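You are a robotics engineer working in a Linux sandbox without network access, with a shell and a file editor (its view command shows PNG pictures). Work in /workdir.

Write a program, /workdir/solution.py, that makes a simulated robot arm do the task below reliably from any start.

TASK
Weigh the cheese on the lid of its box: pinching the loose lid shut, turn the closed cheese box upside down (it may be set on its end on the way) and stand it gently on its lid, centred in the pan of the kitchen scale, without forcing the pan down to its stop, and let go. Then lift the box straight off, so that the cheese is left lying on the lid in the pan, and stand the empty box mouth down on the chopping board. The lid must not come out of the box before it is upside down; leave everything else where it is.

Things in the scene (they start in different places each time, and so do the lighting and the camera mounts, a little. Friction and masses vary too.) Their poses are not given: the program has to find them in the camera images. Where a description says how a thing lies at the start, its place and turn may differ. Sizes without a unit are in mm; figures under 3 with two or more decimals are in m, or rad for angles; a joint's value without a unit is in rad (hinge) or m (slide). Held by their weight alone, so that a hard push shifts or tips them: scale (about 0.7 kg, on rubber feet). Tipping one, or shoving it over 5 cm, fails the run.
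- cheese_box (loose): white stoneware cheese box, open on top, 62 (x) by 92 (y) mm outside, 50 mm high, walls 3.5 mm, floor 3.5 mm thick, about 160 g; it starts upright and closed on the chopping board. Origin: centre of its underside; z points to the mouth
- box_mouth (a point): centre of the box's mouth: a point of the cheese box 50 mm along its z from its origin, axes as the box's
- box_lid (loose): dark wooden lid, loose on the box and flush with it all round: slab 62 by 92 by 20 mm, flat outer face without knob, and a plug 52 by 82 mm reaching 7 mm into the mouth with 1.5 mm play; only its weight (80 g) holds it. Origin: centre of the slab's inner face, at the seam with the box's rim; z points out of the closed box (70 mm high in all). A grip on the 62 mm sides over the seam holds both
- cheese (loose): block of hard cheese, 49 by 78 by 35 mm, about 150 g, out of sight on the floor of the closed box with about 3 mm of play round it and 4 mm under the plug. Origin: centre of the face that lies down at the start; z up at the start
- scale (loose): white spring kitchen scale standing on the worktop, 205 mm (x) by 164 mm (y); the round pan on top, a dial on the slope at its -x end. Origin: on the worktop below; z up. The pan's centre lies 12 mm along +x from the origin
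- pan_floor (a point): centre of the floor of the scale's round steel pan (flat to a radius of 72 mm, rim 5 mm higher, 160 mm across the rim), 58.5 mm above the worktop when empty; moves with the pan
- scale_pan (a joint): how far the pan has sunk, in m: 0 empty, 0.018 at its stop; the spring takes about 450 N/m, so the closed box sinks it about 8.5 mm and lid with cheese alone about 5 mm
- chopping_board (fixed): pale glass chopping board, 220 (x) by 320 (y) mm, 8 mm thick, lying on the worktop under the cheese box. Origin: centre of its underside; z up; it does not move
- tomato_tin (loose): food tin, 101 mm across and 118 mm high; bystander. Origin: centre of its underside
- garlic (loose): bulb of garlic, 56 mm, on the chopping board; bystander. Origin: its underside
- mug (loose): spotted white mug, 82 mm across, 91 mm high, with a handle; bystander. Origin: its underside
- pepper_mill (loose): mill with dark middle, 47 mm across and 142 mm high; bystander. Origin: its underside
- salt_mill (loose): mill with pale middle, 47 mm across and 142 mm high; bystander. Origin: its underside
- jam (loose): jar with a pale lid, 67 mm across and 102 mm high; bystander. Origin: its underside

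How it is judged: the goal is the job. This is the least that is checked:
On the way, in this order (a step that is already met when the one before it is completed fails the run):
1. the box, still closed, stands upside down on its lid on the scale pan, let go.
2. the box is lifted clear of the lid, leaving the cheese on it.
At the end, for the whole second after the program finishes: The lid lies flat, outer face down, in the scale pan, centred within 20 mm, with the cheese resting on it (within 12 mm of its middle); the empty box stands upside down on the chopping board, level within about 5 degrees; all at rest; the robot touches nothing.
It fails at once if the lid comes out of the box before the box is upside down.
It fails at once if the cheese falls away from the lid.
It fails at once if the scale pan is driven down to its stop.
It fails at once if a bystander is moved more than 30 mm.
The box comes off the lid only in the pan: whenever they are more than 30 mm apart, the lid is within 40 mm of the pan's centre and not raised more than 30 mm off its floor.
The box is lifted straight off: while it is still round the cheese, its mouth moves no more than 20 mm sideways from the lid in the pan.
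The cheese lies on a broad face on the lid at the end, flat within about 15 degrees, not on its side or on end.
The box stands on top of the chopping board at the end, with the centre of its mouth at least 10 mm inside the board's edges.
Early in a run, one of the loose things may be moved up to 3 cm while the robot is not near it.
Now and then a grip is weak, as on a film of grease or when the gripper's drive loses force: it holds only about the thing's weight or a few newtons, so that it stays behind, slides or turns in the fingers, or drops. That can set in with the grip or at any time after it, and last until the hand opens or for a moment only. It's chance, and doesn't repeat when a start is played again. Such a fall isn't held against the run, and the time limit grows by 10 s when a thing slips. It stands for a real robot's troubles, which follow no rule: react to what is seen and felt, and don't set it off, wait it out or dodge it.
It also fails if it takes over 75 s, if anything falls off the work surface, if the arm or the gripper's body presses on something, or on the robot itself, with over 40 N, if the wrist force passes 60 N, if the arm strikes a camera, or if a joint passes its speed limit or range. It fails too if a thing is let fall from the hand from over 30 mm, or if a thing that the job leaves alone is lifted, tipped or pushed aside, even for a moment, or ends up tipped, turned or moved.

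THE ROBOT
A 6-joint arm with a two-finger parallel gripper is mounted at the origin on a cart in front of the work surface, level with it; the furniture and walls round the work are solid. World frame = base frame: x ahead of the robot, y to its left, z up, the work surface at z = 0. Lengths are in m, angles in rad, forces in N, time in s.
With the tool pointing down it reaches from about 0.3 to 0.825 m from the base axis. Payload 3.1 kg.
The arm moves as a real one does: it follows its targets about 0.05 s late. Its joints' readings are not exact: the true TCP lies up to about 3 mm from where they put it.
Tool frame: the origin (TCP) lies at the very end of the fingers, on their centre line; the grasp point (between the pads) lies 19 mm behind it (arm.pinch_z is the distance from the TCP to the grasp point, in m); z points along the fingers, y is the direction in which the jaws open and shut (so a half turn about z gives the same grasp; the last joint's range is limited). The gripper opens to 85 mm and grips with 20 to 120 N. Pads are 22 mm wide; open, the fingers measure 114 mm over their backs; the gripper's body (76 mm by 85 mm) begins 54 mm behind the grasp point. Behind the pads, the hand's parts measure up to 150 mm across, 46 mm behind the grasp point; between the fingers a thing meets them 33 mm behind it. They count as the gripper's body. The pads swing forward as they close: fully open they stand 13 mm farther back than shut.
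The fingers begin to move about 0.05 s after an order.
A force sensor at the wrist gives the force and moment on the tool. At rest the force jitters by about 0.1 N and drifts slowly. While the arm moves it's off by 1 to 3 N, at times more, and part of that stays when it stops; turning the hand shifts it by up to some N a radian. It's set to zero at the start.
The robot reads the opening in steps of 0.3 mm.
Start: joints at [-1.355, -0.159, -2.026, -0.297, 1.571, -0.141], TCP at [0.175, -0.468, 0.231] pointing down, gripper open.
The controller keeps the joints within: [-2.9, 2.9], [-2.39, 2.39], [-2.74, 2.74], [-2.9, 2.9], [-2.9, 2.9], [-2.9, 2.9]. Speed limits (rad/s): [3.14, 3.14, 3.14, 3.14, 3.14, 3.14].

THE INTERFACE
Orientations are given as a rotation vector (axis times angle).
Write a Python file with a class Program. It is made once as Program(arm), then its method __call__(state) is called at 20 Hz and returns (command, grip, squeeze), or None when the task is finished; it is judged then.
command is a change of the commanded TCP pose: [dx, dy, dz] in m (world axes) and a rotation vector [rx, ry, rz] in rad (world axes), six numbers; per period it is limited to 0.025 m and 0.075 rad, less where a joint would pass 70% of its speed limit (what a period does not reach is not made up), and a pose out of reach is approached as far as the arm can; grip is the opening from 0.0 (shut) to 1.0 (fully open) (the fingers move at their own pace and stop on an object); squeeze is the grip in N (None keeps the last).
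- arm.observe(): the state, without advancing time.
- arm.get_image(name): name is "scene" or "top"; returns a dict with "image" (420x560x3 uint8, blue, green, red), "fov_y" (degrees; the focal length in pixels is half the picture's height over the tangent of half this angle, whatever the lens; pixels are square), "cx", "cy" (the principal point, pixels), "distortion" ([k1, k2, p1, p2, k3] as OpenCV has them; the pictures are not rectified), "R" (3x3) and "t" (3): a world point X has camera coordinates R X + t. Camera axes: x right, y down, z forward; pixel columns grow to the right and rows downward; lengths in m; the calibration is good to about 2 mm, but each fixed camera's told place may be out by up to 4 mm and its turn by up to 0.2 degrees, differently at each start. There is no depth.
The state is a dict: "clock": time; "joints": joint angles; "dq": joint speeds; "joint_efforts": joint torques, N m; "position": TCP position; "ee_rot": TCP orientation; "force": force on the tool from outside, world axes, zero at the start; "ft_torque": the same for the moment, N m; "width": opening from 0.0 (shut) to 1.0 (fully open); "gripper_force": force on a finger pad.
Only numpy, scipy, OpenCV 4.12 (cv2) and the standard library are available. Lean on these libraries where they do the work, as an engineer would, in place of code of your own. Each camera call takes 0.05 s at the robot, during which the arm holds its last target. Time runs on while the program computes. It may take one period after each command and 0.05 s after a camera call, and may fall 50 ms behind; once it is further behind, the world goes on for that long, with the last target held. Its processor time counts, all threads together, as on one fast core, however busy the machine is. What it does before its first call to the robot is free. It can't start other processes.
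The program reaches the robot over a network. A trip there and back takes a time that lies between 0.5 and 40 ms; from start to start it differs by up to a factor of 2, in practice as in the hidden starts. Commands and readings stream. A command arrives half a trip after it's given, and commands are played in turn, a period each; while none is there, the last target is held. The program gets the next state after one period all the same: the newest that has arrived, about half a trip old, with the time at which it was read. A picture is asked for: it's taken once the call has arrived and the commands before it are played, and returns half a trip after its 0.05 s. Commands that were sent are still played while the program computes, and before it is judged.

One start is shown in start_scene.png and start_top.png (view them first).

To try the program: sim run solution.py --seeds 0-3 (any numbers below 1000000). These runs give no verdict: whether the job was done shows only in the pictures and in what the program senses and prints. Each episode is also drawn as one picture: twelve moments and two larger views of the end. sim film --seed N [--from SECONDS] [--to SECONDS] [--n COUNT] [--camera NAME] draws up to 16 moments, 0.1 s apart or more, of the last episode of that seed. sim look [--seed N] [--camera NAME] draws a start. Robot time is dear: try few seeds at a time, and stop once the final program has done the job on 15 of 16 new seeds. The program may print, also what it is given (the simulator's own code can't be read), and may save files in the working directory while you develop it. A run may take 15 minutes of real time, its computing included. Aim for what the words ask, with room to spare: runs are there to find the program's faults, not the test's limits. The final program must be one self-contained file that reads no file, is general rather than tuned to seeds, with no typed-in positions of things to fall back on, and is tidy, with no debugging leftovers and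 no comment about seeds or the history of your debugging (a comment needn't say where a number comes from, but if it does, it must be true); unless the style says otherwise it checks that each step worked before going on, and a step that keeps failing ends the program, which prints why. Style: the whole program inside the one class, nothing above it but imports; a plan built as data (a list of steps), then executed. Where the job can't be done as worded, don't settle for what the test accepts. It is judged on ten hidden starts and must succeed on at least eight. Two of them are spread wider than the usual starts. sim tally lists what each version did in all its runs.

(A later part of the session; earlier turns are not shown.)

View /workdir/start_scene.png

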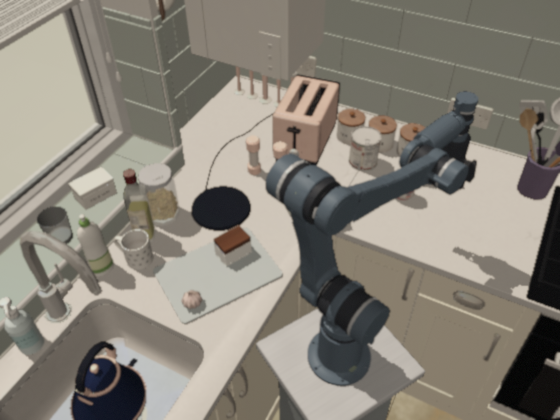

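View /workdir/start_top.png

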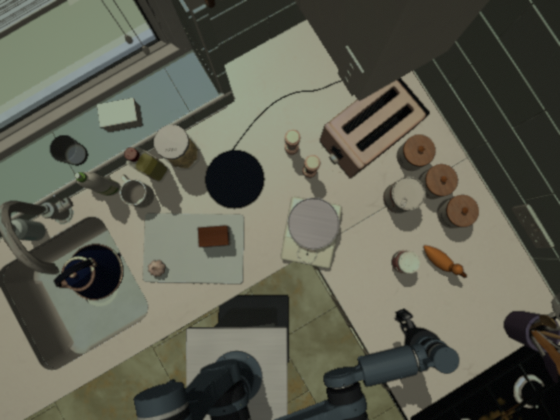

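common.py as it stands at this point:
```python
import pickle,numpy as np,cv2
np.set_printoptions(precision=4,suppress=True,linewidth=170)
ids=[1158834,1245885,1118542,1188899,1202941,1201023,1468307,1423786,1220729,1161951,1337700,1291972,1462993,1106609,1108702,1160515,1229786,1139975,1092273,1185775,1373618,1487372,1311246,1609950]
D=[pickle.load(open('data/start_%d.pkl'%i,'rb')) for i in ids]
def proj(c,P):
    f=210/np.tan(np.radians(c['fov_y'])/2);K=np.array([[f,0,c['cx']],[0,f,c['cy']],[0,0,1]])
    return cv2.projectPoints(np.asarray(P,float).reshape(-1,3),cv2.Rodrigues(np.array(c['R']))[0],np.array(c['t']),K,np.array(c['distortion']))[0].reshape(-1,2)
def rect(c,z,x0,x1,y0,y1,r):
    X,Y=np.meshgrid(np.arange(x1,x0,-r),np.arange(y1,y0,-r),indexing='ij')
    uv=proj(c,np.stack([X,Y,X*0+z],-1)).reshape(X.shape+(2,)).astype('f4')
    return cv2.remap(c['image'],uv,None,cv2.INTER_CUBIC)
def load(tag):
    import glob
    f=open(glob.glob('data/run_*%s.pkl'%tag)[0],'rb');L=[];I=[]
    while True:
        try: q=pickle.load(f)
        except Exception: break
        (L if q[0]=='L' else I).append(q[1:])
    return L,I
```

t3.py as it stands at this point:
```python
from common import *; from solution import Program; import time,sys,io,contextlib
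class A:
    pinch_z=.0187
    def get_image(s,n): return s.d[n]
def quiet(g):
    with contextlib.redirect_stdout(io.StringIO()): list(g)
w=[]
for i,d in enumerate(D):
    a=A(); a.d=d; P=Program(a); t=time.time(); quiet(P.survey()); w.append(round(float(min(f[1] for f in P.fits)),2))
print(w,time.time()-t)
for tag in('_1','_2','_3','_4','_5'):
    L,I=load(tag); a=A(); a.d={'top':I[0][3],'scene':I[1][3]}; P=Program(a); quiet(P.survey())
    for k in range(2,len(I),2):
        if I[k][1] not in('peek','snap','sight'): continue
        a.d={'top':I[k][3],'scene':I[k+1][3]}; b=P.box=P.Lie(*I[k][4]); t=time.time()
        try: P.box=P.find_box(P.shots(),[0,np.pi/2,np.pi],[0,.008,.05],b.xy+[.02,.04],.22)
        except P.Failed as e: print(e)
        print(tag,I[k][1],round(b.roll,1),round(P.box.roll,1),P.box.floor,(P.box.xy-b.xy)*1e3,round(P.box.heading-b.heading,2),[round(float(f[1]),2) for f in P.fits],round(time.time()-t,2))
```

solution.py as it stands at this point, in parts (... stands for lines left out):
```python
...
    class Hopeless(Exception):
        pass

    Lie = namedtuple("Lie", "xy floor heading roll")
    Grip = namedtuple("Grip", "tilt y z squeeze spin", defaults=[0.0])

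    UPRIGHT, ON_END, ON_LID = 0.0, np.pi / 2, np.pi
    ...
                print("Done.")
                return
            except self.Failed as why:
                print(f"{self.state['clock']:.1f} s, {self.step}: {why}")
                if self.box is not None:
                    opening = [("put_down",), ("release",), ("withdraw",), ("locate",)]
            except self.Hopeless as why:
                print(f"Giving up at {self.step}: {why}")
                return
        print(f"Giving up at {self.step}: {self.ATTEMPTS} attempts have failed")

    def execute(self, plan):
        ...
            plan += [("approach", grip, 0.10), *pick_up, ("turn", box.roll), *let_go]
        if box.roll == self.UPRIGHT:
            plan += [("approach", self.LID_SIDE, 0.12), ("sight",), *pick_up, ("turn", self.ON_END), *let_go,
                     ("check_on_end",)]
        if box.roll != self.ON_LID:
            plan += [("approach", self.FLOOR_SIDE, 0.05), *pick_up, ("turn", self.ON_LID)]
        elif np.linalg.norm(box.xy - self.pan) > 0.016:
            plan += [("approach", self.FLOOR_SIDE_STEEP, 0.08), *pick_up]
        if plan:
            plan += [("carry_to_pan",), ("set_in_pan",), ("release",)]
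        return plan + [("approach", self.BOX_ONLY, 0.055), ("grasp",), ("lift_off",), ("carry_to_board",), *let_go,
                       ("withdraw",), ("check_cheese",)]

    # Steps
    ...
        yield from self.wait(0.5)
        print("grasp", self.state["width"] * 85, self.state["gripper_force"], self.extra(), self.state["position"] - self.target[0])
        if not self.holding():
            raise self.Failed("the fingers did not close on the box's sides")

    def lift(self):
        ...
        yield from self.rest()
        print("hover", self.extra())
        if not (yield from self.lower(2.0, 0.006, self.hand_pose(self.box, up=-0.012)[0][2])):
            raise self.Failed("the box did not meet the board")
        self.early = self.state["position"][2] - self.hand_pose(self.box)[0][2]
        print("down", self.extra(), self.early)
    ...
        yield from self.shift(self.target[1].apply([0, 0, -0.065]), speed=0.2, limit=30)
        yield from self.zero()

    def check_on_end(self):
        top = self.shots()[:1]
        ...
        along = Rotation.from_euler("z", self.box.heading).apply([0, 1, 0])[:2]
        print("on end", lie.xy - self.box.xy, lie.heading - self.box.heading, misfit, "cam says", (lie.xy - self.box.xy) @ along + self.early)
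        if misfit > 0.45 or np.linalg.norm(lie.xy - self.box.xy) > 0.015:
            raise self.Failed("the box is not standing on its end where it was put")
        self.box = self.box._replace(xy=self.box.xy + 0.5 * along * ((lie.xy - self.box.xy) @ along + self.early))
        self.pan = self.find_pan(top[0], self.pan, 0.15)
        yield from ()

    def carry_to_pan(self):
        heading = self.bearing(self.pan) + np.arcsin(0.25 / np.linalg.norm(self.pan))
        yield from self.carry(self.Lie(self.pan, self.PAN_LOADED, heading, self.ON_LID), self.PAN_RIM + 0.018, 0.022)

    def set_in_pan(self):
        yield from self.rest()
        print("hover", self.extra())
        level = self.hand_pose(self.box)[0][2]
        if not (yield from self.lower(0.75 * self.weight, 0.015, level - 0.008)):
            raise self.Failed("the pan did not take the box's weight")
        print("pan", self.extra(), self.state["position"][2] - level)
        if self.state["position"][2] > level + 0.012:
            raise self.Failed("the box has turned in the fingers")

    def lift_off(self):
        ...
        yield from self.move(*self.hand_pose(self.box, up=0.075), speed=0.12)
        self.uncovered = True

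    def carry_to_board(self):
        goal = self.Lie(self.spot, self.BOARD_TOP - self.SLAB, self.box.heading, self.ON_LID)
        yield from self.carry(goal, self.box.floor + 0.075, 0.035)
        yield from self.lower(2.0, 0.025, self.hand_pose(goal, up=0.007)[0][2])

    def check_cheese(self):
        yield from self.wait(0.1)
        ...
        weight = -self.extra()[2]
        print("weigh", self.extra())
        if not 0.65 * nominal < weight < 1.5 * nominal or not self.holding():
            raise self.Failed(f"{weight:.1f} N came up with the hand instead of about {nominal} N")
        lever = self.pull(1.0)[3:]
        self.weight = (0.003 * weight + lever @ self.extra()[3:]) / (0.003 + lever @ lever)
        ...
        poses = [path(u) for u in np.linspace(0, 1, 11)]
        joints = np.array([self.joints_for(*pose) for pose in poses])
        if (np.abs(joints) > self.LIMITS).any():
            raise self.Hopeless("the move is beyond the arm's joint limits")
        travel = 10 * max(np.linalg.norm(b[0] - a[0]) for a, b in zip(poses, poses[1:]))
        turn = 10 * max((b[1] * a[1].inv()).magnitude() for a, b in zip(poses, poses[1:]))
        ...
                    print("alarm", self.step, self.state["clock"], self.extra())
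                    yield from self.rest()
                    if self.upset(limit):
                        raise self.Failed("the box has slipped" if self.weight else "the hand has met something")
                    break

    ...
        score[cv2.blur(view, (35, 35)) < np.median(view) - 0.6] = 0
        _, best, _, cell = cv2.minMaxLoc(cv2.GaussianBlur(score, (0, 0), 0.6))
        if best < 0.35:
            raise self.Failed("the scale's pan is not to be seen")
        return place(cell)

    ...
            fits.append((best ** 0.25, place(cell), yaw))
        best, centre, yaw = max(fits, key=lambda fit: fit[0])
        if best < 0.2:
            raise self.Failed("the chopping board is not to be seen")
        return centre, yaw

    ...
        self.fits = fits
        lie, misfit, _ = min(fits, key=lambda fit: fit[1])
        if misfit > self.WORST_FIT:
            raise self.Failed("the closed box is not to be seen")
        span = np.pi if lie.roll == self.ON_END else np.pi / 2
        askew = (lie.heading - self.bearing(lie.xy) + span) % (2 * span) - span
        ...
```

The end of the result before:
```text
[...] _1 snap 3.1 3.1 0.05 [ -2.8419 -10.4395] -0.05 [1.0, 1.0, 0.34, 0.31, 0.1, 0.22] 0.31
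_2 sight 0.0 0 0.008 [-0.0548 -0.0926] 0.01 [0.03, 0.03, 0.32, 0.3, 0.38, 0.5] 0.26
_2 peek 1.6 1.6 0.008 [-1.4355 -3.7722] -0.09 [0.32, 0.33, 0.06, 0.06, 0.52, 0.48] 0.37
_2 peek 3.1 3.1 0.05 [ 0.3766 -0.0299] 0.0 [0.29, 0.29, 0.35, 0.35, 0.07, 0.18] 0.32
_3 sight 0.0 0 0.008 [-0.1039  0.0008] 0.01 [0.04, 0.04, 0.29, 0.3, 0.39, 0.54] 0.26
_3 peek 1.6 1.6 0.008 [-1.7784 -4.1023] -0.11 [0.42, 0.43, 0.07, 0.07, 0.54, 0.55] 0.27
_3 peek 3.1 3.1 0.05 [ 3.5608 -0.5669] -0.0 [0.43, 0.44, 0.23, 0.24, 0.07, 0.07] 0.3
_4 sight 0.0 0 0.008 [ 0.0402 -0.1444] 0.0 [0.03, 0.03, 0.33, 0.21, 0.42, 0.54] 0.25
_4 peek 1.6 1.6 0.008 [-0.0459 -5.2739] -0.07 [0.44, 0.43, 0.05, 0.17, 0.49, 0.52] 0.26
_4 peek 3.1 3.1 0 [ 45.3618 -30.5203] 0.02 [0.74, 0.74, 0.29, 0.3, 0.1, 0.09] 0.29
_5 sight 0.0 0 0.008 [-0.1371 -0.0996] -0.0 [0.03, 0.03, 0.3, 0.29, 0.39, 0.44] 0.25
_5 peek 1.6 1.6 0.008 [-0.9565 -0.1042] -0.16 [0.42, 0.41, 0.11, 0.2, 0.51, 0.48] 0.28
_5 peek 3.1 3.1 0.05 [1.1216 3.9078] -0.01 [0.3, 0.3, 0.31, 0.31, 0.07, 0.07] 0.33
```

```bash
cd /workdir; cat > solution.py <<'E'
from collections import deque, namedtuple

import cv2
import numpy as np
from scipy.interpolate import BPoly
from scipy.optimize import least_squares
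from scipy.spatial.transform import Rotation


class Program:
    """Weighs the cheese on the lid of its box.

    The closed box is rolled over in two quarter turns, low over the board and pinched across the seam,
    with a change of grip while it stands on its end. It is then stood in the pan and lifted off its lid.
    When a step fails, the box is put down, looked for again, and a new plan is made from how it lies.
    """

    class Failed(Exception):
        """A step did not work; another attempt may."""

    class Hopeless(Exception):
        """The job cannot be finished."""

    # The box's frame has its origin in the middle of the closed box, y along its length and z through the lid.
    # How it lies: place, height of what it rests on, turn about the vertical, roll about its own x.
    Lie = namedtuple("Lie", "xy floor heading roll")
    # A grip in the box's frame: the hand's tilt about x (0 comes in through the lid), the middle of the pads,
    # the force, and an optional half turn of the hand.
    Grip = namedtuple("Grip", "tilt y z squeeze spin", defaults=[0.0])

    UPRIGHT, ON_END, ON_LID = 0.0, np.pi / 2, np.pi
    HALF = np.array([0.031, 0.046, 0.035])
    SEAM, SLAB, MASS_CENTRE = 0.015, 0.020, -0.004
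    FULL_WEIGHT, EMPTY_WEIGHT = 3.8, 1.6
    BOARD_HALF, BOARD_TOP = np.array([0.110, 0.160]), 0.008
    PAN_RIM, PAN_LOADED, CHEESE_TOP = 0.0635, 0.050, 0.1155
    OVER_RIM = PAN_RIM + 0.020

    LID_SIDE = Grip(np.radians(45), -0.028, SEAM, 80.0)
    FLOOR_SIDE = Grip(np.radians(115), -0.031, SEAM, 80.0)
    FLOOR_SIDE_STEEP = Grip(np.radians(120), -0.031, SEAM - 0.004, 80.0)
    FROM_ABOVE = {UPRIGHT: Grip(0.0, 0.0, SEAM - 0.002, 60.0), ON_END: Grip(np.pi / 2, -0.024, SEAM, 60.0)}
    BOX_ONLY = Grip(np.pi, 0.0, -0.015, 25.0)

    SHOULDER, UPPER_ARM, FOREARM, SIDE_STEP, WRIST, HAND = 0.2342, 0.338, 0.3564, 0.0703, 0.2077, 0.2325
    FLANGE = Rotation.from_matrix([[0, -1, 0], [0, 0, -1], [1, 0, 0]])
    DOWN = Rotation.from_matrix([[0, -1, 0], [-1, 0, 0], [0, 0, -1]])
    LIMITS = np.array([2.9, 2.39, 2.74, 2.9, 2.9, 2.9])
    HOME = np.array([-1.355, -0.159, -2.026, -0.297, 1.571, -0.141])
    LOOKOUT = np.array([-0.95, -0.44, -2.02, -0.01, 1.571, 0.3])  # uncovers what the elbow hides at HOME
    PERIOD, OPENING, TRAVEL_HEIGHT = 0.05, 0.085, 0.18
    PAD_SWING = 0.0055  # how much farther back the pads stand round the box than when shut
    SENSOR_TO_PADS, HAND_MOMENT = 0.178, 0.68

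    PIXEL = 0.003  # cell size of the plan views
    WORKSPACE = (np.array([0.45, 0.0]), 0.6)  # centre and half width of the square that is searched
    WORST_FIT = 0.22
    ATTEMPTS = 5

    def __init__(self, arm):
        cv2.setNumThreads(1)
        self.arm = arm
        self.target = self.pose_for(self.HOME)
        self.jaws, self.squeeze = 1.0, 40.0
        self.state = self.step = self.grip = None
        self.box = self.pan = self.board = self.spot = None
        self.weight, self.overhang, self.uncovered = 0.0, 0.0, False
        self.loads, self.tare = deque(maxlen=4), np.zeros(6)
        self.camera_shift = {"top": np.zeros(3), "scene": np.zeros(3)}
        self.script = self.run()

    def __call__(self, state):
        self.state = state
        self.loads.append(self.load())
        command = next(self.script, None)
        return None if command is None else (command, self.jaws, self.squeeze)

    # ---- The plan

    def run(self):
        opening = [("survey",)]
        for _ in range(self.ATTEMPTS):
            try:
                yield from self.execute(opening)
                yield from self.execute(self.make_plan())
                print("Done: the cheese lies on the lid in the pan and the box stands on the board.")
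                return
            except self.Failed as why:
                print(f"{self.state['clock']:.1f} s, {self.step}: {why}")
                if self.spot is not None:
                    opening = [("put_down", self.step), ("release",), ("locate",)]
            except self.Hopeless as why:
                print(f"Giving up at {self.step}: {why}")
                return
        print(f"Giving up at {self.step}: {self.ATTEMPTS} attempts have failed")

    def execute(self, plan):
        for self.step, *arguments in plan:
            yield from getattr(self, self.step)(*arguments)

    def make_plan(self):
        """The steps that are left, given how the box lies now."""
        box, plan = self.box, []
        pick_up = [("grasp",), ("lift",)]
        let_go = [("set_down",), ("release",)]
        finish = [("withdraw", self.HOME), ("check_cheese",)]
        if self.uncovered:
            return [("approach", self.BOX_ONLY, 0.07), ("grasp",), ("release",), *finish]
        askew = box.heading - self.bearing(box.xy)
        if box.roll != self.ON_LID and abs(askew) > np.pi / 4:
            grip = self.FROM_ABOVE[box.roll]._replace(spin=np.pi * (askew > 0))
            plan += [("approach", self.LID_SIDE._replace(tilt=box.roll, spin=grip.spin), 0.12), ("sight",),
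                     ("approach", grip, 0.07), *pick_up, ("turn", box.roll), *let_go]
        if box.roll == self.UPRIGHT:
            plan += [("approach", self.LID_SIDE, 0.12), ("sight",), *pick_up, ("turn", self.ON_END), *let_go,
                     ("check_on_end",)]
        if box.roll != self.ON_LID:
            plan += [("approach", self.FLOOR_SIDE, 0.05), *pick_up, ("turn", self.ON_LID)]
        elif np.linalg.norm(box.xy - self.pan) > 0.015:
            plan += [("approach", self.FLOOR_SIDE_STEEP, 0.08), *pick_up]
        if plan:
            plan += [("carry_to_pan",), ("set_in_pan",), ("release",)]
        return plan + [("approach", self.BOX_ONLY, 0.06), ("grasp",), ("lift_off",), ("carry_to_board",),
                       *let_go, *finish]

    # ---- Steps that look

    def survey(self):
        """Finds the pan, the box and the board, and makes the two cameras agree on the box."""
        yield from self.wait(0.05)
        shots = self.shots()
        self.pan = self.find_pan(shots[0], *self.WORKSPACE)
        if self.pan is None:
            raise self.Failed("the scale's pan is not to be seen")
        box = self.find_box(shots, [self.UPRIGHT], [self.BOARD_TOP], *self.WORKSPACE)
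        self.box, _, apart = self.fit_box(shots, box, slack=0.004)
        self.board = self.find_board(shots[0], self.box.xy)
        self.spot = self.free_spot(shots[0])
        self.camera_shift["top"][:2] += 0.3 * apart
        self.camera_shift["scene"][:2] -= 0.7 * apart

    def sight(self):
        """A last look from close by, in case the box or its neighbour has been moved."""
        yield from self.wait(0.15)
        shots = self.shots()
        lie = self.find_box(shots, [self.box.roll], [self.box.floor], self.box.xy, 0.13)
        self.box = lie._replace(heading=self.box.heading + self.wrap(lie.heading - self.box.heading, np.pi))
        self.spot = self.free_spot(shots[0])

    def check_on_end(self):
        """Checks that the box stands, corrects the seam's place for the next grip and finds the pan afresh."""
        yield from self.wait(0.05)
        top = self.shots()[0]
        seen, misfit, _ = self.fit_box([top], self.box)
        if misfit > 2 * self.WORST_FIT or np.linalg.norm(seen.xy - self.box.xy) > 0.015:
            raise self.Failed("the box is not standing on its end where it was put")
        # The height at which the box's end met the board tells how far off the camera was along the box.
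        along = np.array([-np.sin(self.box.heading), np.cos(self.box.heading)])
        error = np.clip((seen.xy - self.box.xy) @ along + self.overhang, 0.0, 0.007)
        self.box = self.box._replace(xy=self.box.xy + error * along)
        self.refresh_pan(top)

    def locate(self):
        """Clears the view and finds the box again, whichever way up it has come to rest."""
        if self.uncovered:
            if np.linalg.norm(self.box.xy - self.spot) > 0.02:
                raise self.Hopeless("the empty box was dropped on its way to the board")
            return
        by_pan = np.linalg.norm(self.box.xy - self.pan) < 0.12
        for joints in (self.LOOKOUT, self.HOME) if by_pan else (self.HOME, self.LOOKOUT):
            yield from self.withdraw(joints)
            shots = self.shots()
            self.refresh_pan(shots[0])
            try:
                self.box = self.find_box(shots, [self.UPRIGHT, self.ON_END, self.ON_LID],
                                         [0.0, self.BOARD_TOP, self.PAN_LOADED], self.box.xy, 0.22)
                return
            except self.Failed:
                continue
        raise self.Hopeless("the box has come open or lies on its side")

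    def check_cheese(self):
        yield from self.wait(0.05)
        top = self.shots()[0]
        blue, green, _ = cv2.split(self.balanced(top))
        view, place = self.plan_view(top, (green - blue) / (green + 0.1), self.pan, 0.07, self.CHEESE_TOP)
        cheese = np.argwhere((view > 0.25) & (self.plan_view(top, green, self.pan, 0.07, self.CHEESE_TOP)[0] > 0.45))
        if len(cheese) * self.PIXEL ** 2 < 0.75 * 0.049 * 0.078:
            raise self.Hopeless("the cheese is not to be seen lying flat in the pan")
        if np.linalg.norm(place(cheese.mean(0)[::-1]) - self.pan) > 0.02:
            raise self.Hopeless("the cheese is not in the middle of the pan")

    # ---- Steps that move

    def withdraw(self, joints):
        yield from self.shift([0, 0, max(self.TRAVEL_HEIGHT - self.target[0][2], 0)])
        yield from self.transit(joints)
        yield from self.wait(0.15)

    def approach(self, grip, back):
        """Brings the open hand in line with a grip, some way short of it."""
        self.grip = grip
        position, hand = self.hand_pose(self.box, back=back)
        if np.linalg.norm(position - self.target[0]) > 0.2 or (hand * self.target[1].inv()).magnitude() > 1.5:
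            yield from self.shift([0, 0, max(self.TRAVEL_HEIGHT - self.target[0][2], 0)])
            yield from self.transit(self.joints_for(np.r_[position[:2], max(position[2], self.TRAVEL_HEIGHT)], hand))
        yield from self.move(position, hand)

    def grasp(self):
        speed, limit = (0.05, 2.5) if self.in_pan() else (0.08, 4.0)
        yield from self.move(*self.hand_pose(self.box, back=0.05))
        yield from self.zero()
        yield from self.move(*self.hand_pose(self.box), speed=speed, limit=limit)
        yield from self.zero()
        self.jaws, self.squeeze = 0.0, self.grip.squeeze
        yield from self.wait(0.45)
        if not self.holding():
            raise self.Failed("the fingers did not close on the box's sides")

    def lift(self):
        yield from self.move(*self.hand_pose(self.box, up=0.016 if self.in_pan() else 0.008), speed=0.04, limit=30)
        yield from self.weigh(self.FULL_WEIGHT)

    def turn(self, roll):
        """Rolls the box to the free spot, with its lowest edge just clear of the board."""
        goal = self.Lie(self.spot, self.BOARD_TOP, self.bearing(self.spot), roll)
        if self.box.floor != self.BOARD_TOP:
            yield from self.carry(goal._replace(heading=self.box.heading, roll=self.box.roll), self.OVER_RIM, 0.008)
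        start = self.box
        last = 0.008 if roll == start.roll else 0.017 if roll == self.ON_END else 0.028
        yield from self.guide(lambda u: (self.between(start, goal, u), 0.008 + u ** 3 * (last - 0.008)))

    def set_down(self):
        yield from self.rest()
        level = self.hand_pose(self.box)[0][2]
        if not (yield from self.lower(self.extra()[2] + 2.0, 0.006, level - 0.012)):
            raise self.Failed("the box did not meet the board")
        self.overhang = self.state["position"][2] - level
        if self.overhang > 0.015 and not self.uncovered:
            raise self.Failed("the box has moved in the fingers")

    def release(self):
        self.jaws, self.weight = 1.0, 0.0
        yield from self.wait(0.45)
        if self.state["width"] < 0.9:
            yield from self.wait(0.45)
        if self.state["width"] < 0.9:
            raise self.Hopeless("the fingers do not open")
        yield from self.shift(self.target[1].apply([0, 0, -0.065]), speed=0.2, limit=30)
        yield from self.zero()

    def carry_to_pan(self):
        # With this heading the wrist lies beside the pan, a little nearer to the robot than square to the arm.
        heading = self.bearing(self.pan) + np.arcsin(0.25 / np.linalg.norm(self.pan))
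        yield from self.carry(self.Lie(self.pan, self.PAN_LOADED, heading, self.ON_LID), self.OVER_RIM, 0.021)

    def set_in_pan(self):
        yield from self.wait(0.3)
        level = self.hand_pose(self.box)[0][2]
        if self.extra()[2] > 0.4 * self.weight:
            raise self.Failed("the hand no longer bears the whole box")
        if not (yield from self.lower(self.extra()[2] + 0.8 * self.weight, 0.015, level - 0.008)):
            raise self.Failed("the pan did not take the box's weight")
        if self.state["position"][2] > level + 0.012:
            raise self.Failed("the box has turned in the fingers")

    def lift_off(self):
        yield from self.move(*self.hand_pose(self.box, up=0.014), speed=0.04)
        yield from self.weigh(self.EMPTY_WEIGHT)
        yield from self.move(*self.hand_pose(self.box, up=0.075), speed=0.14)
        self.uncovered = True

    def carry_to_board(self):
        # Without its lid the box stands lower by the slab. The last stretch is felt for, in case it has slid.
        goal = self.Lie(self.spot, self.BOARD_TOP - self.SLAB, self.box.heading, self.ON_LID)
        yield from self.carry(goal, self.box.floor + 0.075, 0.030)
        yield from self.wait(0.15)
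        if (yield from self.lower(2.5, 0.025, self.hand_pose(goal, up=0.005)[0][2])):
            yield from self.shift([0, 0, 0.005], limit=60)

    def put_down(self, failed_step):
        """After a failed step: stands a box that is still between the fingers flat on something."""
        if self.jaws == 1.0 or not self.holding() or failed_step == "grasp":
            return
        self.weight = 0.0
        yield from self.rest()
        if np.linalg.norm(self.box.xy - self.pan) < 0.03 and not self.uncovered:
            level = self.hand_pose(self.box._replace(floor=self.PAN_LOADED))[0][2]
            yield from self.lower(-0.8, 0.015, level - 0.006)
            if failed_step in ("lift", "lift_off") or self.state["position"][2] < level + 0.012:
                return
        if failed_step in ("carry_to_pan", "set_in_pan", "carry_to_board") or self.in_pan():
            self.box = self.box._replace(xy=self.spot, floor=self.BOARD_TOP - self.SLAB * self.uncovered)
            yield from self.shift([0, 0, 0.03], speed=0.1, limit=20)
            yield from self.move(np.r_[self.hand_pose(self.box)[0][:2], self.target[0][2]], self.target[1],
                                 speed=0.2, limit=20)
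        else:
            yield from self.roll_flat()
        # Lightly held and pressed down, a box that is askew swivels between the pads until it stands flat.
        self.squeeze = 20.0
        yield from self.lower(8.0, 0.02, self.hand_pose(self.box, up=-0.003)[0][2])

    # ---- Handling the box

    def in_pan(self):
        return self.box.floor > self.BOARD_TOP + 1e-6

    def holding(self):
        return abs(self.state["width"] * self.OPENING - 2 * self.HALF[0]) < 0.005

    def weigh(self, nominal):
        """Checks that what was meant to come up has come up, and expects its weight from now on."""
        yield from self.rest()
        weight = -self.extra()[2]
        if not 0.65 * nominal < weight < 1.5 * nominal or not self.holding():
            raise self.Failed(f"{weight:.1f} N came up with the hand instead of about {nominal} N")
        self.weight = weight
        self.tare = self.tare + self.extra() - self.pull()
        self.loads.extend([self.tare] * self.loads.maxlen)

    def guide(self, path):
        """Moves the held box along path(u) = (lie, clearance), keeping track of where it is."""
        def hand(u):
            lie, up = path(u)
            return self.hand_pose(lie, up=up)

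        def note(u):
            self.box = path(u)[0]
        yield from self.follow(hand, speed=0.5, note=note)

    def carry(self, goal, height, hover):
        """Takes the box in one arc, with its underside up to height, to hover over the goal."""
        start = self.box
        first = self.target[0][2] - self.hand_pose(start._replace(floor=0.0))[0][2]
        heights = [first, height, height, height, height, goal.floor + hover]
        arc = BPoly(np.c_[[0, 0, 0.25, 0.7, 1, 1], heights][:, None], [0, 1])

        def path(u):
            way, z = arc(u)
            lie = self.between(start, goal, way)
            return lie, z - lie.floor
        yield from self.guide(path)
        self.box = goal

    def roll_flat(self):
        """Turns a slipped box slowly to the safest flat face, giving way upwards where the board pushes back."""
        start = self.box
        roll = (self.UPRIGHT, self.ON_END, self.ON_LID)[np.digitize(start.roll, np.radians([70, 135]))]
        up = self.target[0][2] - self.hand_pose(start)[0][2]
        for angle in np.linspace(start.roll, roll, int(abs(roll - start.roll) / 0.02) + 2)[1:]:
            while self.extra(1)[2] > 4.0 and up < 0.06:
                up += 0.001
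                yield self.command(*self.hand_pose(self.box, up=up))
            self.box = start._replace(roll=angle)
            yield self.command(*self.hand_pose(self.box, up=up))

    def lower(self, force, speed, lowest):
        """Sinks until the upward force on the hand reaches force; False if it has not by the lowest height."""
        while self.extra(2)[2] < force and self.extra(1)[2] < force + 1.0:
            if self.target[0][2] < lowest:
                return False
            pace = min(speed, 0.006) if self.extra(1)[2] > 3.0 else speed
            yield self.command(self.target[0] - [0, 0, pace * self.PERIOD], self.target[1])
        yield from self.wait(0.2)
        return True

    # ---- Touch

    def pull(self):
        """Force and moment at the wrist from the weight of the held box."""
        hand = self.pose_read()[1]
        box = hand * self.hand_on_box().inv()
        lever = hand.apply([0, 0, self.SENSOR_TO_PADS]) + box.apply([0, -self.grip.y, self.MASS_CENTRE - self.grip.z])
        return self.weight * np.r_[0, 0, -1, np.cross(lever, [0, 0, -1])]

    def load(self):
        """The wrist's reading less what the hand and the held box account for."""
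        own = np.cross(self.pose_read()[1].apply([0, 0, self.HAND_MOMENT]), [0, 0, -1])
        load = np.r_[self.state["force"], self.state["ft_torque"] - own]
        return load - self.pull() if self.weight else load

    def extra(self, count=4):
        return np.mean(list(self.loads)[-count:], 0) - self.tare

    def upset(self, limit, at_rest):
        """Has the hand met something, or has the box slipped? Readings are rougher on the move."""
        extra = self.extra()
        if self.weight:
            force, moment = (1.7, 0.22) if at_rest else (2.2, 0.3)
            if not self.holding() or extra[2] > force or np.linalg.norm(extra[3:]) > moment:
                return True
        return np.linalg.norm(self.extra(4 if at_rest else 2)[:3]) > limit

    def zero(self):
        """Tares the wrist with the hand free, and takes up any motion that the controller has dropped."""
        yield from self.rest()
        self.tare = self.tare + self.extra()
        position, hand = self.pose_read()
        if np.linalg.norm(position - self.target[0]) > 0.005 or (hand * self.target[1].inv()).magnitude() > 0.03:
            self.target = position, hand

    # ---- Motion

    def command(self, position, hand):
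        change = np.r_[position - self.target[0], (hand * self.target[1].inv()).as_rotvec()]
        self.target = position, hand
        return change

    def wait(self, seconds):
        for _ in range(round(seconds / self.PERIOD)):
            yield np.zeros(6)

    def rest(self):
        yield from self.wait(0.4)

    @staticmethod
    def ease(u):
        return u * u * (3 - 2 * u)

    def duration(self, path, speed):
        """The time an eased path needs within the limits on speed, acceleration, turning and joint speed."""
        count = 12
        positions, hands = zip(*(path(u) for u in self.ease(np.linspace(0, 1, count + 1))))
        joints = np.array([self.joints_for(*pose) for pose in zip(positions, hands)])
        if (np.abs(joints) > self.LIMITS).any():
            raise self.Hopeless("the move is beyond the arm's joint limits")
        travel, bend = (np.linalg.norm(np.diff(positions, order, axis=0), axis=1).max() for order in (1, 2))
        turn = max((b * a.inv()).magnitude() for a, b in zip(hands, hands[1:]))
        swing = np.abs(np.diff(joints, axis=0)).max()
        return count * max(travel / speed, np.sqrt(bend / 1.3), turn / 1.3, swing / 1.8)

    def follow(self, path, speed=0.35, limit=8.0, note=None):
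        """Follows path(u) = (position, hand); stops to make sure at every sign of trouble."""
        seconds, done = self.duration(path, speed), 0.0
        while done < 1:
            count = int(seconds * np.sqrt(1 - done) / self.PERIOD) + 1
            for done in 1 - (1 - done) * self.ease(np.linspace(1, 0, count + 1)[1:]):
                if note:
                    note(done)
                yield self.command(*path(done))
                if self.upset(limit, at_rest=False):
                    yield from self.rest()
                    if self.upset(limit, at_rest=True):
                        raise self.Failed("the box has slipped" if self.weight else "the hand has met something")
                    break

    def move(self, position, hand, **how):
        start, turned = self.target
        turn = (hand * turned.inv()).as_rotvec()
        yield from self.follow(lambda u: (start + u * (position - start), Rotation.from_rotvec(u * turn) * turned),
                               **how)

    def shift(self, by, **how):
        yield from self.move(self.target[0] + by, self.target[1], **how)

    def transit(self, joints):
        start = self.joints_for(*self.target)
        yield from self.follow(lambda u: self.pose_for(start + u * (joints - start)), speed=0.45)

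    # ---- Geometry

    @staticmethod
    def bearing(xy):
        return np.arctan2(xy[1], xy[0])

    @staticmethod
    def wrap(angle, period):
        return (angle + period / 2) % period - period / 2

    def between(self, a, b, u):
        return self.Lie(*(p + u * (q - p) for p, q in zip(a, b)))

    def box_frame(self, lie):
        rise = self.HALF[1:] @ np.abs([np.sin(lie.roll), np.cos(lie.roll)])
        return np.r_[lie.xy, lie.floor + rise], Rotation.from_euler("ZX", [lie.heading, -lie.roll])

    def hand_on_box(self):
        return Rotation.from_euler("XZ", [self.grip.tilt, self.grip.spin]) * self.DOWN

    def hand_pose(self, lie, back=0.0, up=0.0):
        """The TCP's pose for the present grip on a box lying so, drawn back along the fingers or raised."""
        centre, turn = self.box_frame(lie)
        hand = turn * self.hand_on_box()
        pads = centre + turn.apply([0, self.grip.y, self.grip.z]) + [0, 0, up]
        return pads + hand.apply([0, 0, self.arm.pinch_z + self.PAD_SWING - back]), hand

    def pose_read(self):
        return np.array(self.state["position"]), Rotation.from_rotvec(self.state["ee_rot"])

    def pose_for(self, q):
        pitch = np.array([q[1], q[1] - q[2], q[1] - q[2] + q[3]])
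        links = np.array([self.UPPER_ARM, self.FOREARM, self.WRIST])
        base = Rotation.from_euler("z", q[0])
        hand = base * Rotation.from_euler("YZY", [pitch[2], q[4], -q[5]]) * self.FLANGE
        wrist = base.apply([links @ np.sin(pitch), self.SIDE_STEP, self.SHOULDER + links @ np.cos(pitch)])
        return wrist + hand.apply([0, 0, self.HAND]), hand

    def joints_for(self, position, hand):
        wrist = position - hand.apply([0, 0, self.HAND])
        radius = np.sqrt(wrist[:2] @ wrist[:2] - self.SIDE_STEP ** 2)
        q1 = self.bearing(wrist) - np.arctan2(self.SIDE_STEP, radius)
        pitch, q5, spin = (Rotation.from_euler("z", -q1) * hand * self.FLANGE.inv()).as_euler("YZY")
        out, up = radius - self.WRIST * np.sin(pitch), wrist[2] - self.SHOULDER - self.WRIST * np.cos(pitch)
        a, b = self.UPPER_ARM, self.FOREARM
        bend = np.arccos(np.clip((out ** 2 + up ** 2 - a ** 2 - b ** 2) / (2 * a * b), -1, 1))
        q2 = np.arctan2(out, up) - np.arctan2(b * np.sin(bend), a + b * np.cos(bend))
        return np.array([q1, q2, -bend, self.wrap(pitch - q2 - bend, 2 * np.pi), q5, -spin])

    # ---- Pictures

    def shots(self):
        """The top and the scene picture, each with a map of how red it is."""
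        shots = [dict(self.arm.get_image(name)) for name in self.camera_shift]
        for shot, shift in zip(shots, self.camera_shift.values()):
            shot["t"] = shot["t"] + shot["R"] @ shift
            _, green, red = cv2.split(self.balanced(shot))
            shot["red"] = (red - green) / (red + 0.1)
        return shots

    def balanced(self, shot):
        """The picture with the worktop taken for white."""
        image = shot["image"].astype(np.float32)
        worktop = self.plan_view(shot, image, self.WORKSPACE[0], 0.2, 0.0)[0]
        return image / np.median(worktop[::3, ::3], (0, 1))

    @staticmethod
    def lens(shot):
        focal = len(shot["image"]) / 2 / np.tan(np.radians(shot["fov_y"]) / 2)
        return np.array([[focal, 0, shot["cx"]], [0, focal, shot["cy"]], [0, 0, 1]])

    def project(self, shot, points):
        seen = np.reshape(points, (-1, 3)) @ shot["R"].T + shot["t"]
        return cv2.projectPoints(seen, np.zeros(3), np.zeros(3), self.lens(shot), shot["distortion"])[0][:, 0]

    def plan_view(self, shot, image, centre, half, z, yaw=0.0):
        """The image resampled on a level square at height z, and a function from (column, row) to world x, y."""
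        n = int(half / self.PIXEL)
        axes = Rotation.from_euler("z", yaw).as_matrix()[:, :2] * self.PIXEL
        corner = np.r_[centre, z] - axes @ [n, n]
        rays = np.c_[shot["R"] @ axes, shot["R"] @ corner + shot["t"]]
        maps = cv2.initUndistortRectifyMap(self.lens(shot), shot["distortion"], None, np.linalg.inv(rays),
                                           (2 * n + 1, 2 * n + 1), cv2.CV_32FC1)
        return cv2.remap(image, *maps, cv2.INTER_LINEAR), lambda cell: corner[:2] + np.asarray(cell) @ axes[:2].T

    @staticmethod
    def cells(count):
        return np.dstack(np.meshgrid(np.arange(count), np.arange(count)))

    # ---- Finding the pan and the board

    def find_pan(self, shot, centre, half):
        """The centre of a thin dark ring round an even, bright disc, or None."""
        grey = np.log(shot["image"].mean(2, dtype=np.float32) + 10)
        view, place = self.plan_view(shot, grey, centre, half, self.PAN_RIM)
        score = np.zeros_like(view)
        for angle in np.arange(32) * np.pi / 16:
            step = np.array([np.cos(angle), np.sin(angle)]) / self.PIXEL
            middle, inside, rim, outside = (
                cv2.warpAffine(view, np.c_[np.eye(2), -radius * step], view.shape, borderMode=cv2.BORDER_REPLICATE)
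                for radius in (0.055, 0.069, 0.0785, 0.087))
            score += (np.clip((inside - rim) / 0.08, -1, 1) + np.clip((outside - rim) / 0.08, -0.3, 1)
                      - np.minimum(np.abs(inside - middle) / 0.15, 1)) / 64
        score[cv2.blur(view, (35, 35)) < np.median(view) - 0.6] = 0
        _, best, _, cell = cv2.minMaxLoc(cv2.GaussianBlur(score, (0, 0), 0.6))
        return place(cell) if best > 0.33 else None

    def refresh_pan(self, shot):
        pan = self.find_pan(shot, self.pan, 0.15)
        if pan is not None:
            self.pan = pan

    def find_board(self, shot, under):
        """Centre and turn of the board-sized rectangle under a point that has an edge along all four sides."""
        image = np.log(shot["image"].astype(np.float32) + 10)
        wide, long = np.round(self.BOARD_HALF / self.PIXEL).astype(int)
        fits = []
        for yaw in np.radians(np.arange(-90, 90, 2)):
            view, place = self.plan_view(shot, image, under, 0.32, self.BOARD_TOP, yaw)
            score = 1
            for axis, along, across, offset in ((1, (1, 2 * long), (15, 1), wide), (0, (2 * wide, 1), (1, 15), long)):
                slope = cv2.transform(np.abs(cv2.Sobel(view, -1, axis, 1 - axis)), np.ones((1, 3)))
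                line = cv2.blur(np.minimum(slope / 0.3, 1), along)
                line = cv2.dilate(np.maximum(line - cv2.blur(line, across), 0.01), np.ones((3, 3)))
                score = score * np.roll(line, offset, axis) * np.roll(line, -offset, axis)
            mid = len(view) // 2
            covers_point = np.zeros(score.shape, np.uint8)
            covers_point[mid - long:mid + long, mid - wide:mid + wide] = 1
            _, best, _, cell = cv2.minMaxLoc(score, covers_point)
            fits.append((best ** 0.25, place(cell), yaw))
        best, centre, yaw = max(fits, key=lambda fit: fit[0])
        if best < 0.2:
            raise self.Failed("the chopping board is not to be seen")
        return centre, yaw

    def free_spot(self, shot):
        """A place well inside the board and clear of the garlic; of those, the nearest to the pan."""
        centre, yaw = self.board
        view, place = self.plan_view(shot, shot["red"], centre, 0.18, 0.03, yaw)
        cells = self.cells(len(view))
        margin = (self.BOARD_HALF - np.abs(cells - len(view) // 2) * self.PIXEL).min(-1)
        things = (view > np.median(view[margin > 0]) + 0.07) & (margin > 0.008)
        things &= np.linalg.norm(place(cells) - self.box.xy, axis=-1) > 0.085
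        things &= self.plan_view(shot, self.balanced(shot)[..., 2], centre, 0.18, 0.03, yaw)[0] > 0.45
        things = cv2.morphologyEx(things.astype(np.uint8), cv2.MORPH_OPEN, np.ones((5, 5)))
        room = cv2.distanceTransform(1 - things, cv2.DIST_L2, 5) * self.PIXEL
        safety = np.minimum(np.minimum(margin, room / 2), 0.075)
        return place(cv2.minMaxLoc(safety - 0.05 * np.linalg.norm(place(cells) - self.pan, axis=-1))[3])

    def floor_at(self, xy):
        """The height at which a box would rest at these places; NaN where the scale's body is in the way."""
        centre, yaw = self.board
        inside = np.abs((xy - centre) @ Rotation.from_euler("z", yaw).as_matrix()[:2, :2]) < self.BOARD_HALF
        from_pan = np.linalg.norm(xy - self.pan, axis=-1)
        return np.select([from_pan < 0.05, from_pan < 0.11, inside.all(-1)], [self.PAN_LOADED, np.nan, self.BOARD_TOP])

    # ---- Finding the box by the brown faces of its lid

    def find_box(self, shots, rolls, floors, centre, half):
        fits = []
        for roll in rolls:
            guesses = [guess for floor in floors
                       for guess in self.match_lid(shots, self.Lie(centre, floor, 0.0, roll), half, len(floors) > 1)]
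            fits += [self.fit_box(shots, lie) for _, lie in sorted(guesses, key=lambda guess: -guess[0])[:2]]
        lie, misfit, _ = min(fits, key=lambda fit: fit[1])
        if misfit > self.WORST_FIT:
            raise self.Failed("the closed box is not to be seen")
        bearing = self.bearing(lie.xy)
        return lie._replace(heading=bearing + self.wrap(lie.heading - bearing, self.symmetry(lie)))

    def symmetry(self, lie):
        return 2 * np.pi if lie.roll == self.ON_END else np.pi

    def match_lid(self, shots, lie, half, check_floor):
        """Slides the lid's expected look over both pictures: the best score and lie for each heading."""
        z, size = lie.floor + (0.01 if lie.roll == self.ON_LID else 0.06), 24
        offsets = self.PIXEL * (self.cells(2 * size + 1) - size)
        grid = np.dstack([lie.xy + offsets, np.full(offsets.shape[:2], z)])
        pixels = [self.project(shot, grid) for shot in shots]
        views, places = zip(*(self.plan_view(shot, shot["red"], lie.xy, half, z) for shot in shots))
        spots = places[0](self.cells(len(views[0]) - 2 * size) + size)
        allowed = self.floor_at(spots) == lie.floor if check_floor else True
        for heading in np.arange(0, self.symmetry(lie), np.pi / 10):
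            turned = lie._replace(heading=heading)
            lids = [self.lid_picture(shot, turned, at).reshape(grid.shape[:2]).astype(np.float32)
                    for shot, at in zip(shots, pixels)]
            score = sum(lid.sum() * cv2.matchTemplate(view, lid, cv2.TM_CCOEFF_NORMED)
                        for view, lid in zip(views, lids))
            _, best, _, (col, row) = cv2.minMaxLoc(score * allowed / np.sum(lids))
            yield best, turned._replace(xy=spots[row, col])

    def fit_box(self, shots, guess, slack=0.0005):
        """The refined lie, its misfit, and by how much the cameras disagree on it (expected: about slack)."""
        views = [(shot, *self.lid_seen(shot, guess, 8)) for shot in shots]

        def errors(x):
            return np.concatenate([x[3:]] + [
                trust * (self.lid_picture(shot, guess._replace(xy=x[:2] + share * slack * x[3:], heading=x[2]), pixels)
                         - seen)
                for (shot, pixels, seen), share, trust in zip(views, (0.3, -0.7), (2.0, 1.0))])
        x = least_squares(errors, np.r_[guess.xy, guess.heading, 0, 0], x_scale=[0.01, 0.01, 0.2, 1, 1],
                          max_nfev=12, ftol=3e-3).x
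        lie = guess._replace(xy=x[:2], heading=x[2])
        return lie, self.misfit(shots, lie), slack * x[3:]

    def misfit(self, shots, lie):
        """0 where the lid is seen just as this lie would show it, 1 where nothing matches."""
        wrong = total = 0
        for shot in shots:
            pixels, seen = self.lid_seen(shot, lie, 4)
            drawn = self.lid_picture(shot, lie, pixels)
            wrong += ((drawn - seen) ** 2).sum()
            total += (drawn ** 2 + seen ** 2).sum()
        return wrong / total if total > 1 else 1.0

    def lid_corners(self, shot, lie):
        centre, turn = self.box_frame(lie)
        outline = self.HALF[:2] * [[1, 1], [-1, 1], [-1, -1], [1, -1]]
        corners = [[x, y, z] for z in (self.SEAM, self.HALF[2]) for x, y in outline]
        return self.project(shot, centre + turn.apply(corners))

    def lid_picture(self, shot, lie, pixels):
        """How much of each pixel the closed lid would cover."""
        picture = np.zeros(len(pixels))
        for face in self.lid_corners(shot, lie)[[[4, 5, 6, 7], [0, 1, 5, 4], [1, 2, 6, 5], [2, 3, 7, 6], [3, 0, 4, 7]]]:
            if cv2.contourArea(face.astype(np.float32), oriented=True) < 0:
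                inward = (face[[1, 2, 3, 0]] - face) @ [[0, -1], [1, 0]]
                inward /= np.linalg.norm(inward, axis=1, keepdims=True)
                step = 0.5 + 0.5 * np.tanh(pixels @ inward.T - (face * inward).sum(1))
                picture += np.maximum(step[:, :2] + step[:, 2:] - 1, 0).prod(1)
        return picture

    def lid_seen(self, shot, lie, border):
        """The pixels on and round the expected lid, and how much each of them looks like it."""
        mask = np.zeros(shot["red"].shape, np.uint8)
        hull = cv2.convexHull(self.lid_corners(shot, lie).round().astype(np.int32))
        cv2.polylines(cv2.fillConvexPoly(mask, hull, 1), [hull], True, 1, 2 * border)
        pixels = np.argwhere(mask)[:, ::-1]
        red, drawn = shot["red"][mask > 0], self.lid_picture(shot, lie, pixels)
        if drawn.sum() < 60 or drawn.min() >= 0.1:
            return pixels, (red > 0.2).astype(float)
        ground = np.median(red[drawn < 0.1])
        contrast = max(np.quantile(red[drawn > 0.3], 0.6) - ground, 0.06)
        return pixels, np.clip(((red - ground) / contrast - 0.25) / 0.5, 0, 1)
E
cat > t3.py <<'E'
from common import *; from solution import Program; import time,sys,io,contextlib
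class A:
    pinch_z=.0187
    def get_image(s,n): return s.d[n]
class Pr(Program):
    def fit_box(s,*a,**k):
        r=super().fit_box(*a,**k); s.fits.append(round(float(r[1]),2)); return r
w=[]
for i,d in enumerate(D):
    a=A(); a.d=d; P=Pr(a); P.fits=[]; t=time.time(); list(P.survey()); w.append(min(P.fits))
print(w,time.time()-t)
for tag in('_1','_2','_3','_4','_5'):
    L,I=load(tag); a=A(); a.d={'top':I[0][3],'scene':I[1][3]}; P=Pr(a); P.fits=[]; list(P.survey())
    for k in range(2,len(I),2):
        a.d={'top':I[k][3],'scene':I[k+1][3]}; b=P.box=P.Lie(*I[k][4]); t=time.time(); P.fits=[]
        if I[k][1]=='check_cheese': list(P.check_cheese()); print('cheese ok')
        if I[k][1] not in('peek','snap','sight'): continue
        sh=P.shots(); P.refresh_pan(sh[0])
        try: P.box=P.find_box(sh,[0,np.pi/2,np.pi],[0,.008,.05],b.xy+[.02,.04],.22)
        except P.Failed as e: print(e)
        print(tag,I[k][1],round(b.roll,1),round(P.box.roll,1),P.box.floor,(P.box.xy-b.xy)*1e3,round(P.box.heading-b.heading,2),P.fits,round(time.time()-t,2),P.pan)
E
python3 t3.py
cat > t4.py <<'E'
# dry run of plans for kinematic feasibility
from common import *; from solution import Program; from scipy.spatial.transform import Rotation as Ro
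class A: pinch_z=.0187
class Dry(Program):
    def nop(s,*a): yield from ()
    sight=check_on_end=check_cheese=weigh=nop
    def holding(s): return True
    def upset(s,*a,**k): return False
    def lower(s,f,v,low):
        yield s.command(np.r_[s.target[0][:2],low+.008],s.target[1]); return True
def dry(lie,pan,spot=(.445,.04)):
    P=Dry(A); P.box=P.Lie(np.array(lie[0]),*lie[1:]); P.pan=np.array(pan); P.spot=np.array(spot)
    P.script=P.execute(P.make_plan()); Q=[];Z=[];Zt=[]
    try:
        while True:
            st=dict(position=P.target[0],ee_rot=P.target[1].as_rotvec(),force=np.zeros(3),ft_torque=np.zeros(3),width=1,clock=0)
            if P(st) is None: break
            q=P.joints_for(*P.target); Q.append(q); Z.append(.2342+.338*np.cos(q[1])+.3564*np.cos(q[1]-q[2]))
            if -.6<P.target[0][1]<-.1 and P.step in('approach','withdraw') and np.linalg.norm(P.target[0][:2]-P.pan)>.1: Zt.append(P.target[0][2])
    except P.Hopeless as e: return 'HOPELESS '+P.step
    Q=np.array(Q); return '%.1fs maxq %s q5 %.2f..%.2f j4z %.3f travelz %.3f'%(len(Q)/20,abs(Q).max(0).round(2),Q[:,4].min(),Q[:,4].max(),min(Z),min(Zt))
for xy,pan in(((.5,.1),(.6,-.2)),((.38,0),(.42,-.38))):
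  b=np.arctan2(xy[1],xy[0])
  for roll,hs in((0,(-89,-50,-44,0,44,50,89)),(np.pi/2,(-179,-100,-44,44,100,179)),(np.pi,(-80,-40,0,40,80))):
    for h in hs: print(xy,round(roll,1),h,dry((xy,.008,b+np.radians(h),roll),pan))
E
python3 t4.py
```

```text
[0.05, 0.06, 0.04, 0.06, 0.05, 0.06, 0.06, 0.06, 0.08, 0.03, 0.05, 0.05, 0.06, 0.03, 0.06, 0.03, 0.06, 0.06, 0.05, 0.05, 0.05, 0.05, 0.05, 0.03] 0.32901430130004883
_1 sight 0.0 0 0.008 [1.1857 0.283 ] 0.0 [0.04, 0.04, 0.31, 0.32, 0.48, 0.51] 0.33 [ 0.525 -0.222]
_1 snap 1.6 1.6 0.008 [-1.2776 -0.9345] -0.07 [0.31, 0.32, 0.06, 0.18, 0.48, 0.5] 0.33 [ 0.528 -0.24 ]
the closed box is not to be seen
_1 snap 3.1 3.1 0.05494114221725495 [0. 0.] 0.0 [0.36, 0.35, 0.33, 0.42, 0.59, 0.31] 0.44 [ 0.528 -0.24 ]
_1 snap 3.1 3.1 0.05 [ -2.7563 -10.4003] -0.04 [1.0, 1.0, 0.33, 0.31, 0.1, 0.22] 0.36 [ 0.528 -0.24 ]
_2 sight 0.0 0 0.008 [-0.0804 -0.0989] 0.01 [0.03, 0.03, 0.3, 0.3, 0.38, 0.5] 0.33 [ 0.477 -0.225]
_2 peek 1.6 1.6 0.008 [-0.5574 -3.9047] -0.07 [0.33, 0.32, 0.06, 0.06, 0.51, 0.47] 0.4 [ 0.489 -0.243]
_2 peek 3.1 3.1 0.05 [ 0.4218 -0.039 ] 0.01 [0.29, 0.29, 0.34, 0.35, 0.07, 0.18] 0.36 [ 0.489 -0.243]
cheese ok
_3 sight 0.0 0 0.008 [-0.2164 -0.0185] 0.01 [0.04, 0.04, 0.3, 0.27, 0.39, 0.54] 0.32 [ 0.498 -0.351]
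_3 peek 1.6 1.6 0.008 [-0.6197 -3.7113] -0.08 [0.42, 0.43, 0.07, 0.07, 0.54, 0.57] 0.3 [ 0.471 -0.342]
_3 peek 3.1 3.1 0.05 [ 3.3384 -0.4956] -0.0 [0.43, 0.44, 0.24, 0.23, 0.07, 0.07] 0.38 [ 0.471 -0.339]
cheese ok
_4 sight 0.0 0 0.008 [-0.1078 -0.1393] 0.01 [0.03, 0.03, 0.32, 0.27, 0.42, 0.54] 0.3 [ 0.576 -0.231]
_4 peek 1.6 1.6 0.008 [ 1.0494 -4.9216] -0.05 [0.44, 0.43, 0.05, 0.17, 0.47, 0.53] 0.27 [ 0.576 -0.231]
_4 peek 3.1 3.1 0.05 [ 3.1813 -2.461 ] 0.02 [0.74, 0.37, 0.29, 0.29, 0.1, 0.1] 0.36 [ 0.573 -0.228]
cheese ok
_5 sight 0.0 0 0.008 [-0.081 -0.14 ] 0.0 [0.03, 0.03, 0.26, 0.29, 0.39, 0.42] 0.31 [ 0.504 -0.183]
_5 peek 1.6 1.6 0.008 [ 0.1595 -0.3756] -0.1 [0.42, 0.41, 0.11, 0.2, 0.49, 0.47] 0.33 [ 0.507 -0.183]
_5 peek 3.1 3.1 0.05 [1.0877 3.8226] -0.0 [0.3, 0.3, 0.3, 0.31, 0.07, 0.07] 0.44 [ 0.507 -0.183]
cheese ok
(0.5, 0.1) 0 -89 HOPELESS approach
(0.5, 0.1) 0 -50 37.8s maxq [1.36 0.96 2.46 1.63 2.23 2.31] q5 0.44..2.23 j4z 0.086 travelz 0.194
(0.5, 0.1) 0 -44 30.9s maxq [1.36 0.96 2.65 1.84 2.35 2.23] q5 0.44..2.35 j4z 0.086 travelz 0.179
(0.5, 0.1) 0 0 30.8s maxq [1.36 0.96 2.46 1.63 2.26 2.23] q5 0.44..2.26 j4z 0.086 travelz 0.182
(0.5, 0.1) 0 44 31.4s maxq [1.36 0.96 2.46 1.63 1.98 2.23] q5 0.44..1.98 j4z 0.086 travelz 0.193
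(0.5, 0.1) 0 50 44.1s maxq [1.36 0.96 2.46 1.63 2.23 2.61] q5 0.44..2.23 j4z 0.086 travelz 0.194
(0.5, 0.1) 0 89 HOPELESS approach
(0.5, 0.1) 1.6 -179 HOPELESS turn
(0.5, 0.1) 1.6 -100 HOPELESS approach
(0.5, 0.1) 1.6 -44 23.2s maxq [1.36 0.96 2.46 1.63 1.96 2.23] q5 0.44..1.96 j4z 0.086 travelz 0.189
(0.5, 0.1) 1.6 44 23.4s maxq [1.36 0.96 2.46 1.63 1.81 2.23] q5 0.44..1.81 j4z 0.086 travelz 0.193
(0.5, 0.1) 1.6 100 HOPELESS turn
(0.5, 0.1) 1.6 179 HOPELESS turn
(0.5, 0.1) 3.1 -80 HOPELESS approach
(0.5, 0.1) 3.1 -40 23.1s maxq [1.36 0.88 2.46 1.54 1.57 2.77] q5 0.52..1.57 j4z 0.114 travelz 0.194
(0.5, 0.1) 3.1 0 21.2s maxq [1.36 0.88 2.46 1.54 1.57 2.25] q5 0.52..1.57 j4z 0.114 travelz 0.180
(0.5, 0.1) 3.1 40 21.4s maxq [1.36 1.2  2.55 2.45 1.57 1.42] q5 0.53..1.57 j4z 0.009 travelz 0.155
(0.5, 0.1) 3.1 80 HOPELESS approach
(0.38, 0) 0 -89 HOPELESS approach
(0.38, 0) 0 -50 38.9s maxq [1.36 0.95 2.65 1.86 2.23 2.26] q5 0.44..2.23 j4z 0.077 travelz 0.194
(0.38, 0) 0 -44 HOPELESS approach
(0.38, 0) 0 0 31.4s maxq [1.36 0.95 2.53 1.86 2.19 2.23] q5 0.44..2.19 j4z 0.077 travelz 0.179
(0.38, 0) 0 44 31.8s maxq [1.36 0.95 2.53 1.86 1.98 2.23] q5 0.44..1.98 j4z 0.077 travelz 0.180
(0.38, 0) 0 50 44.8s maxq [1.36 0.95 2.65 1.86 2.23 2.66] q5 0.44..2.23 j4z 0.077 travelz 0.191
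(0.38, 0) 0 89 HOPELESS approach
(0.38, 0) 1.6 -179 HOPELESS turn
(0.38, 0) 1.6 -100 HOPELESS approach
(0.38, 0) 1.6 -44 HOPELESS approach
(0.38, 0) 1.6 44 23.9s maxq [1.36 0.95 2.64 1.86 1.78 2.23] q5 0.44..1.78 j4z 0.077 travelz 0.187
(0.38, 0) 1.6 100 HOPELESS turn
(0.38, 0) 1.6 179 HOPELESS turn
(0.38, 0) 3.1 -80 HOPELESS approach
(0.38, 0) 3.1 -40 23.6s maxq [1.36 0.85 2.46 1.76 1.57 2.8 ] q5 0.52..1.57 j4z 0.106 travelz 0.177
(0.38, 0) 3.1 0 22.2s maxq [1.36 0.85 2.52 1.76 1.57 2.38] q5 0.52..1.57 j4z 0.106 travelz 0.174
(0.38, 0) 3.1 40 HOPELESS approach
(0.38, 0) 3.1 80 HOPELESS approach
```

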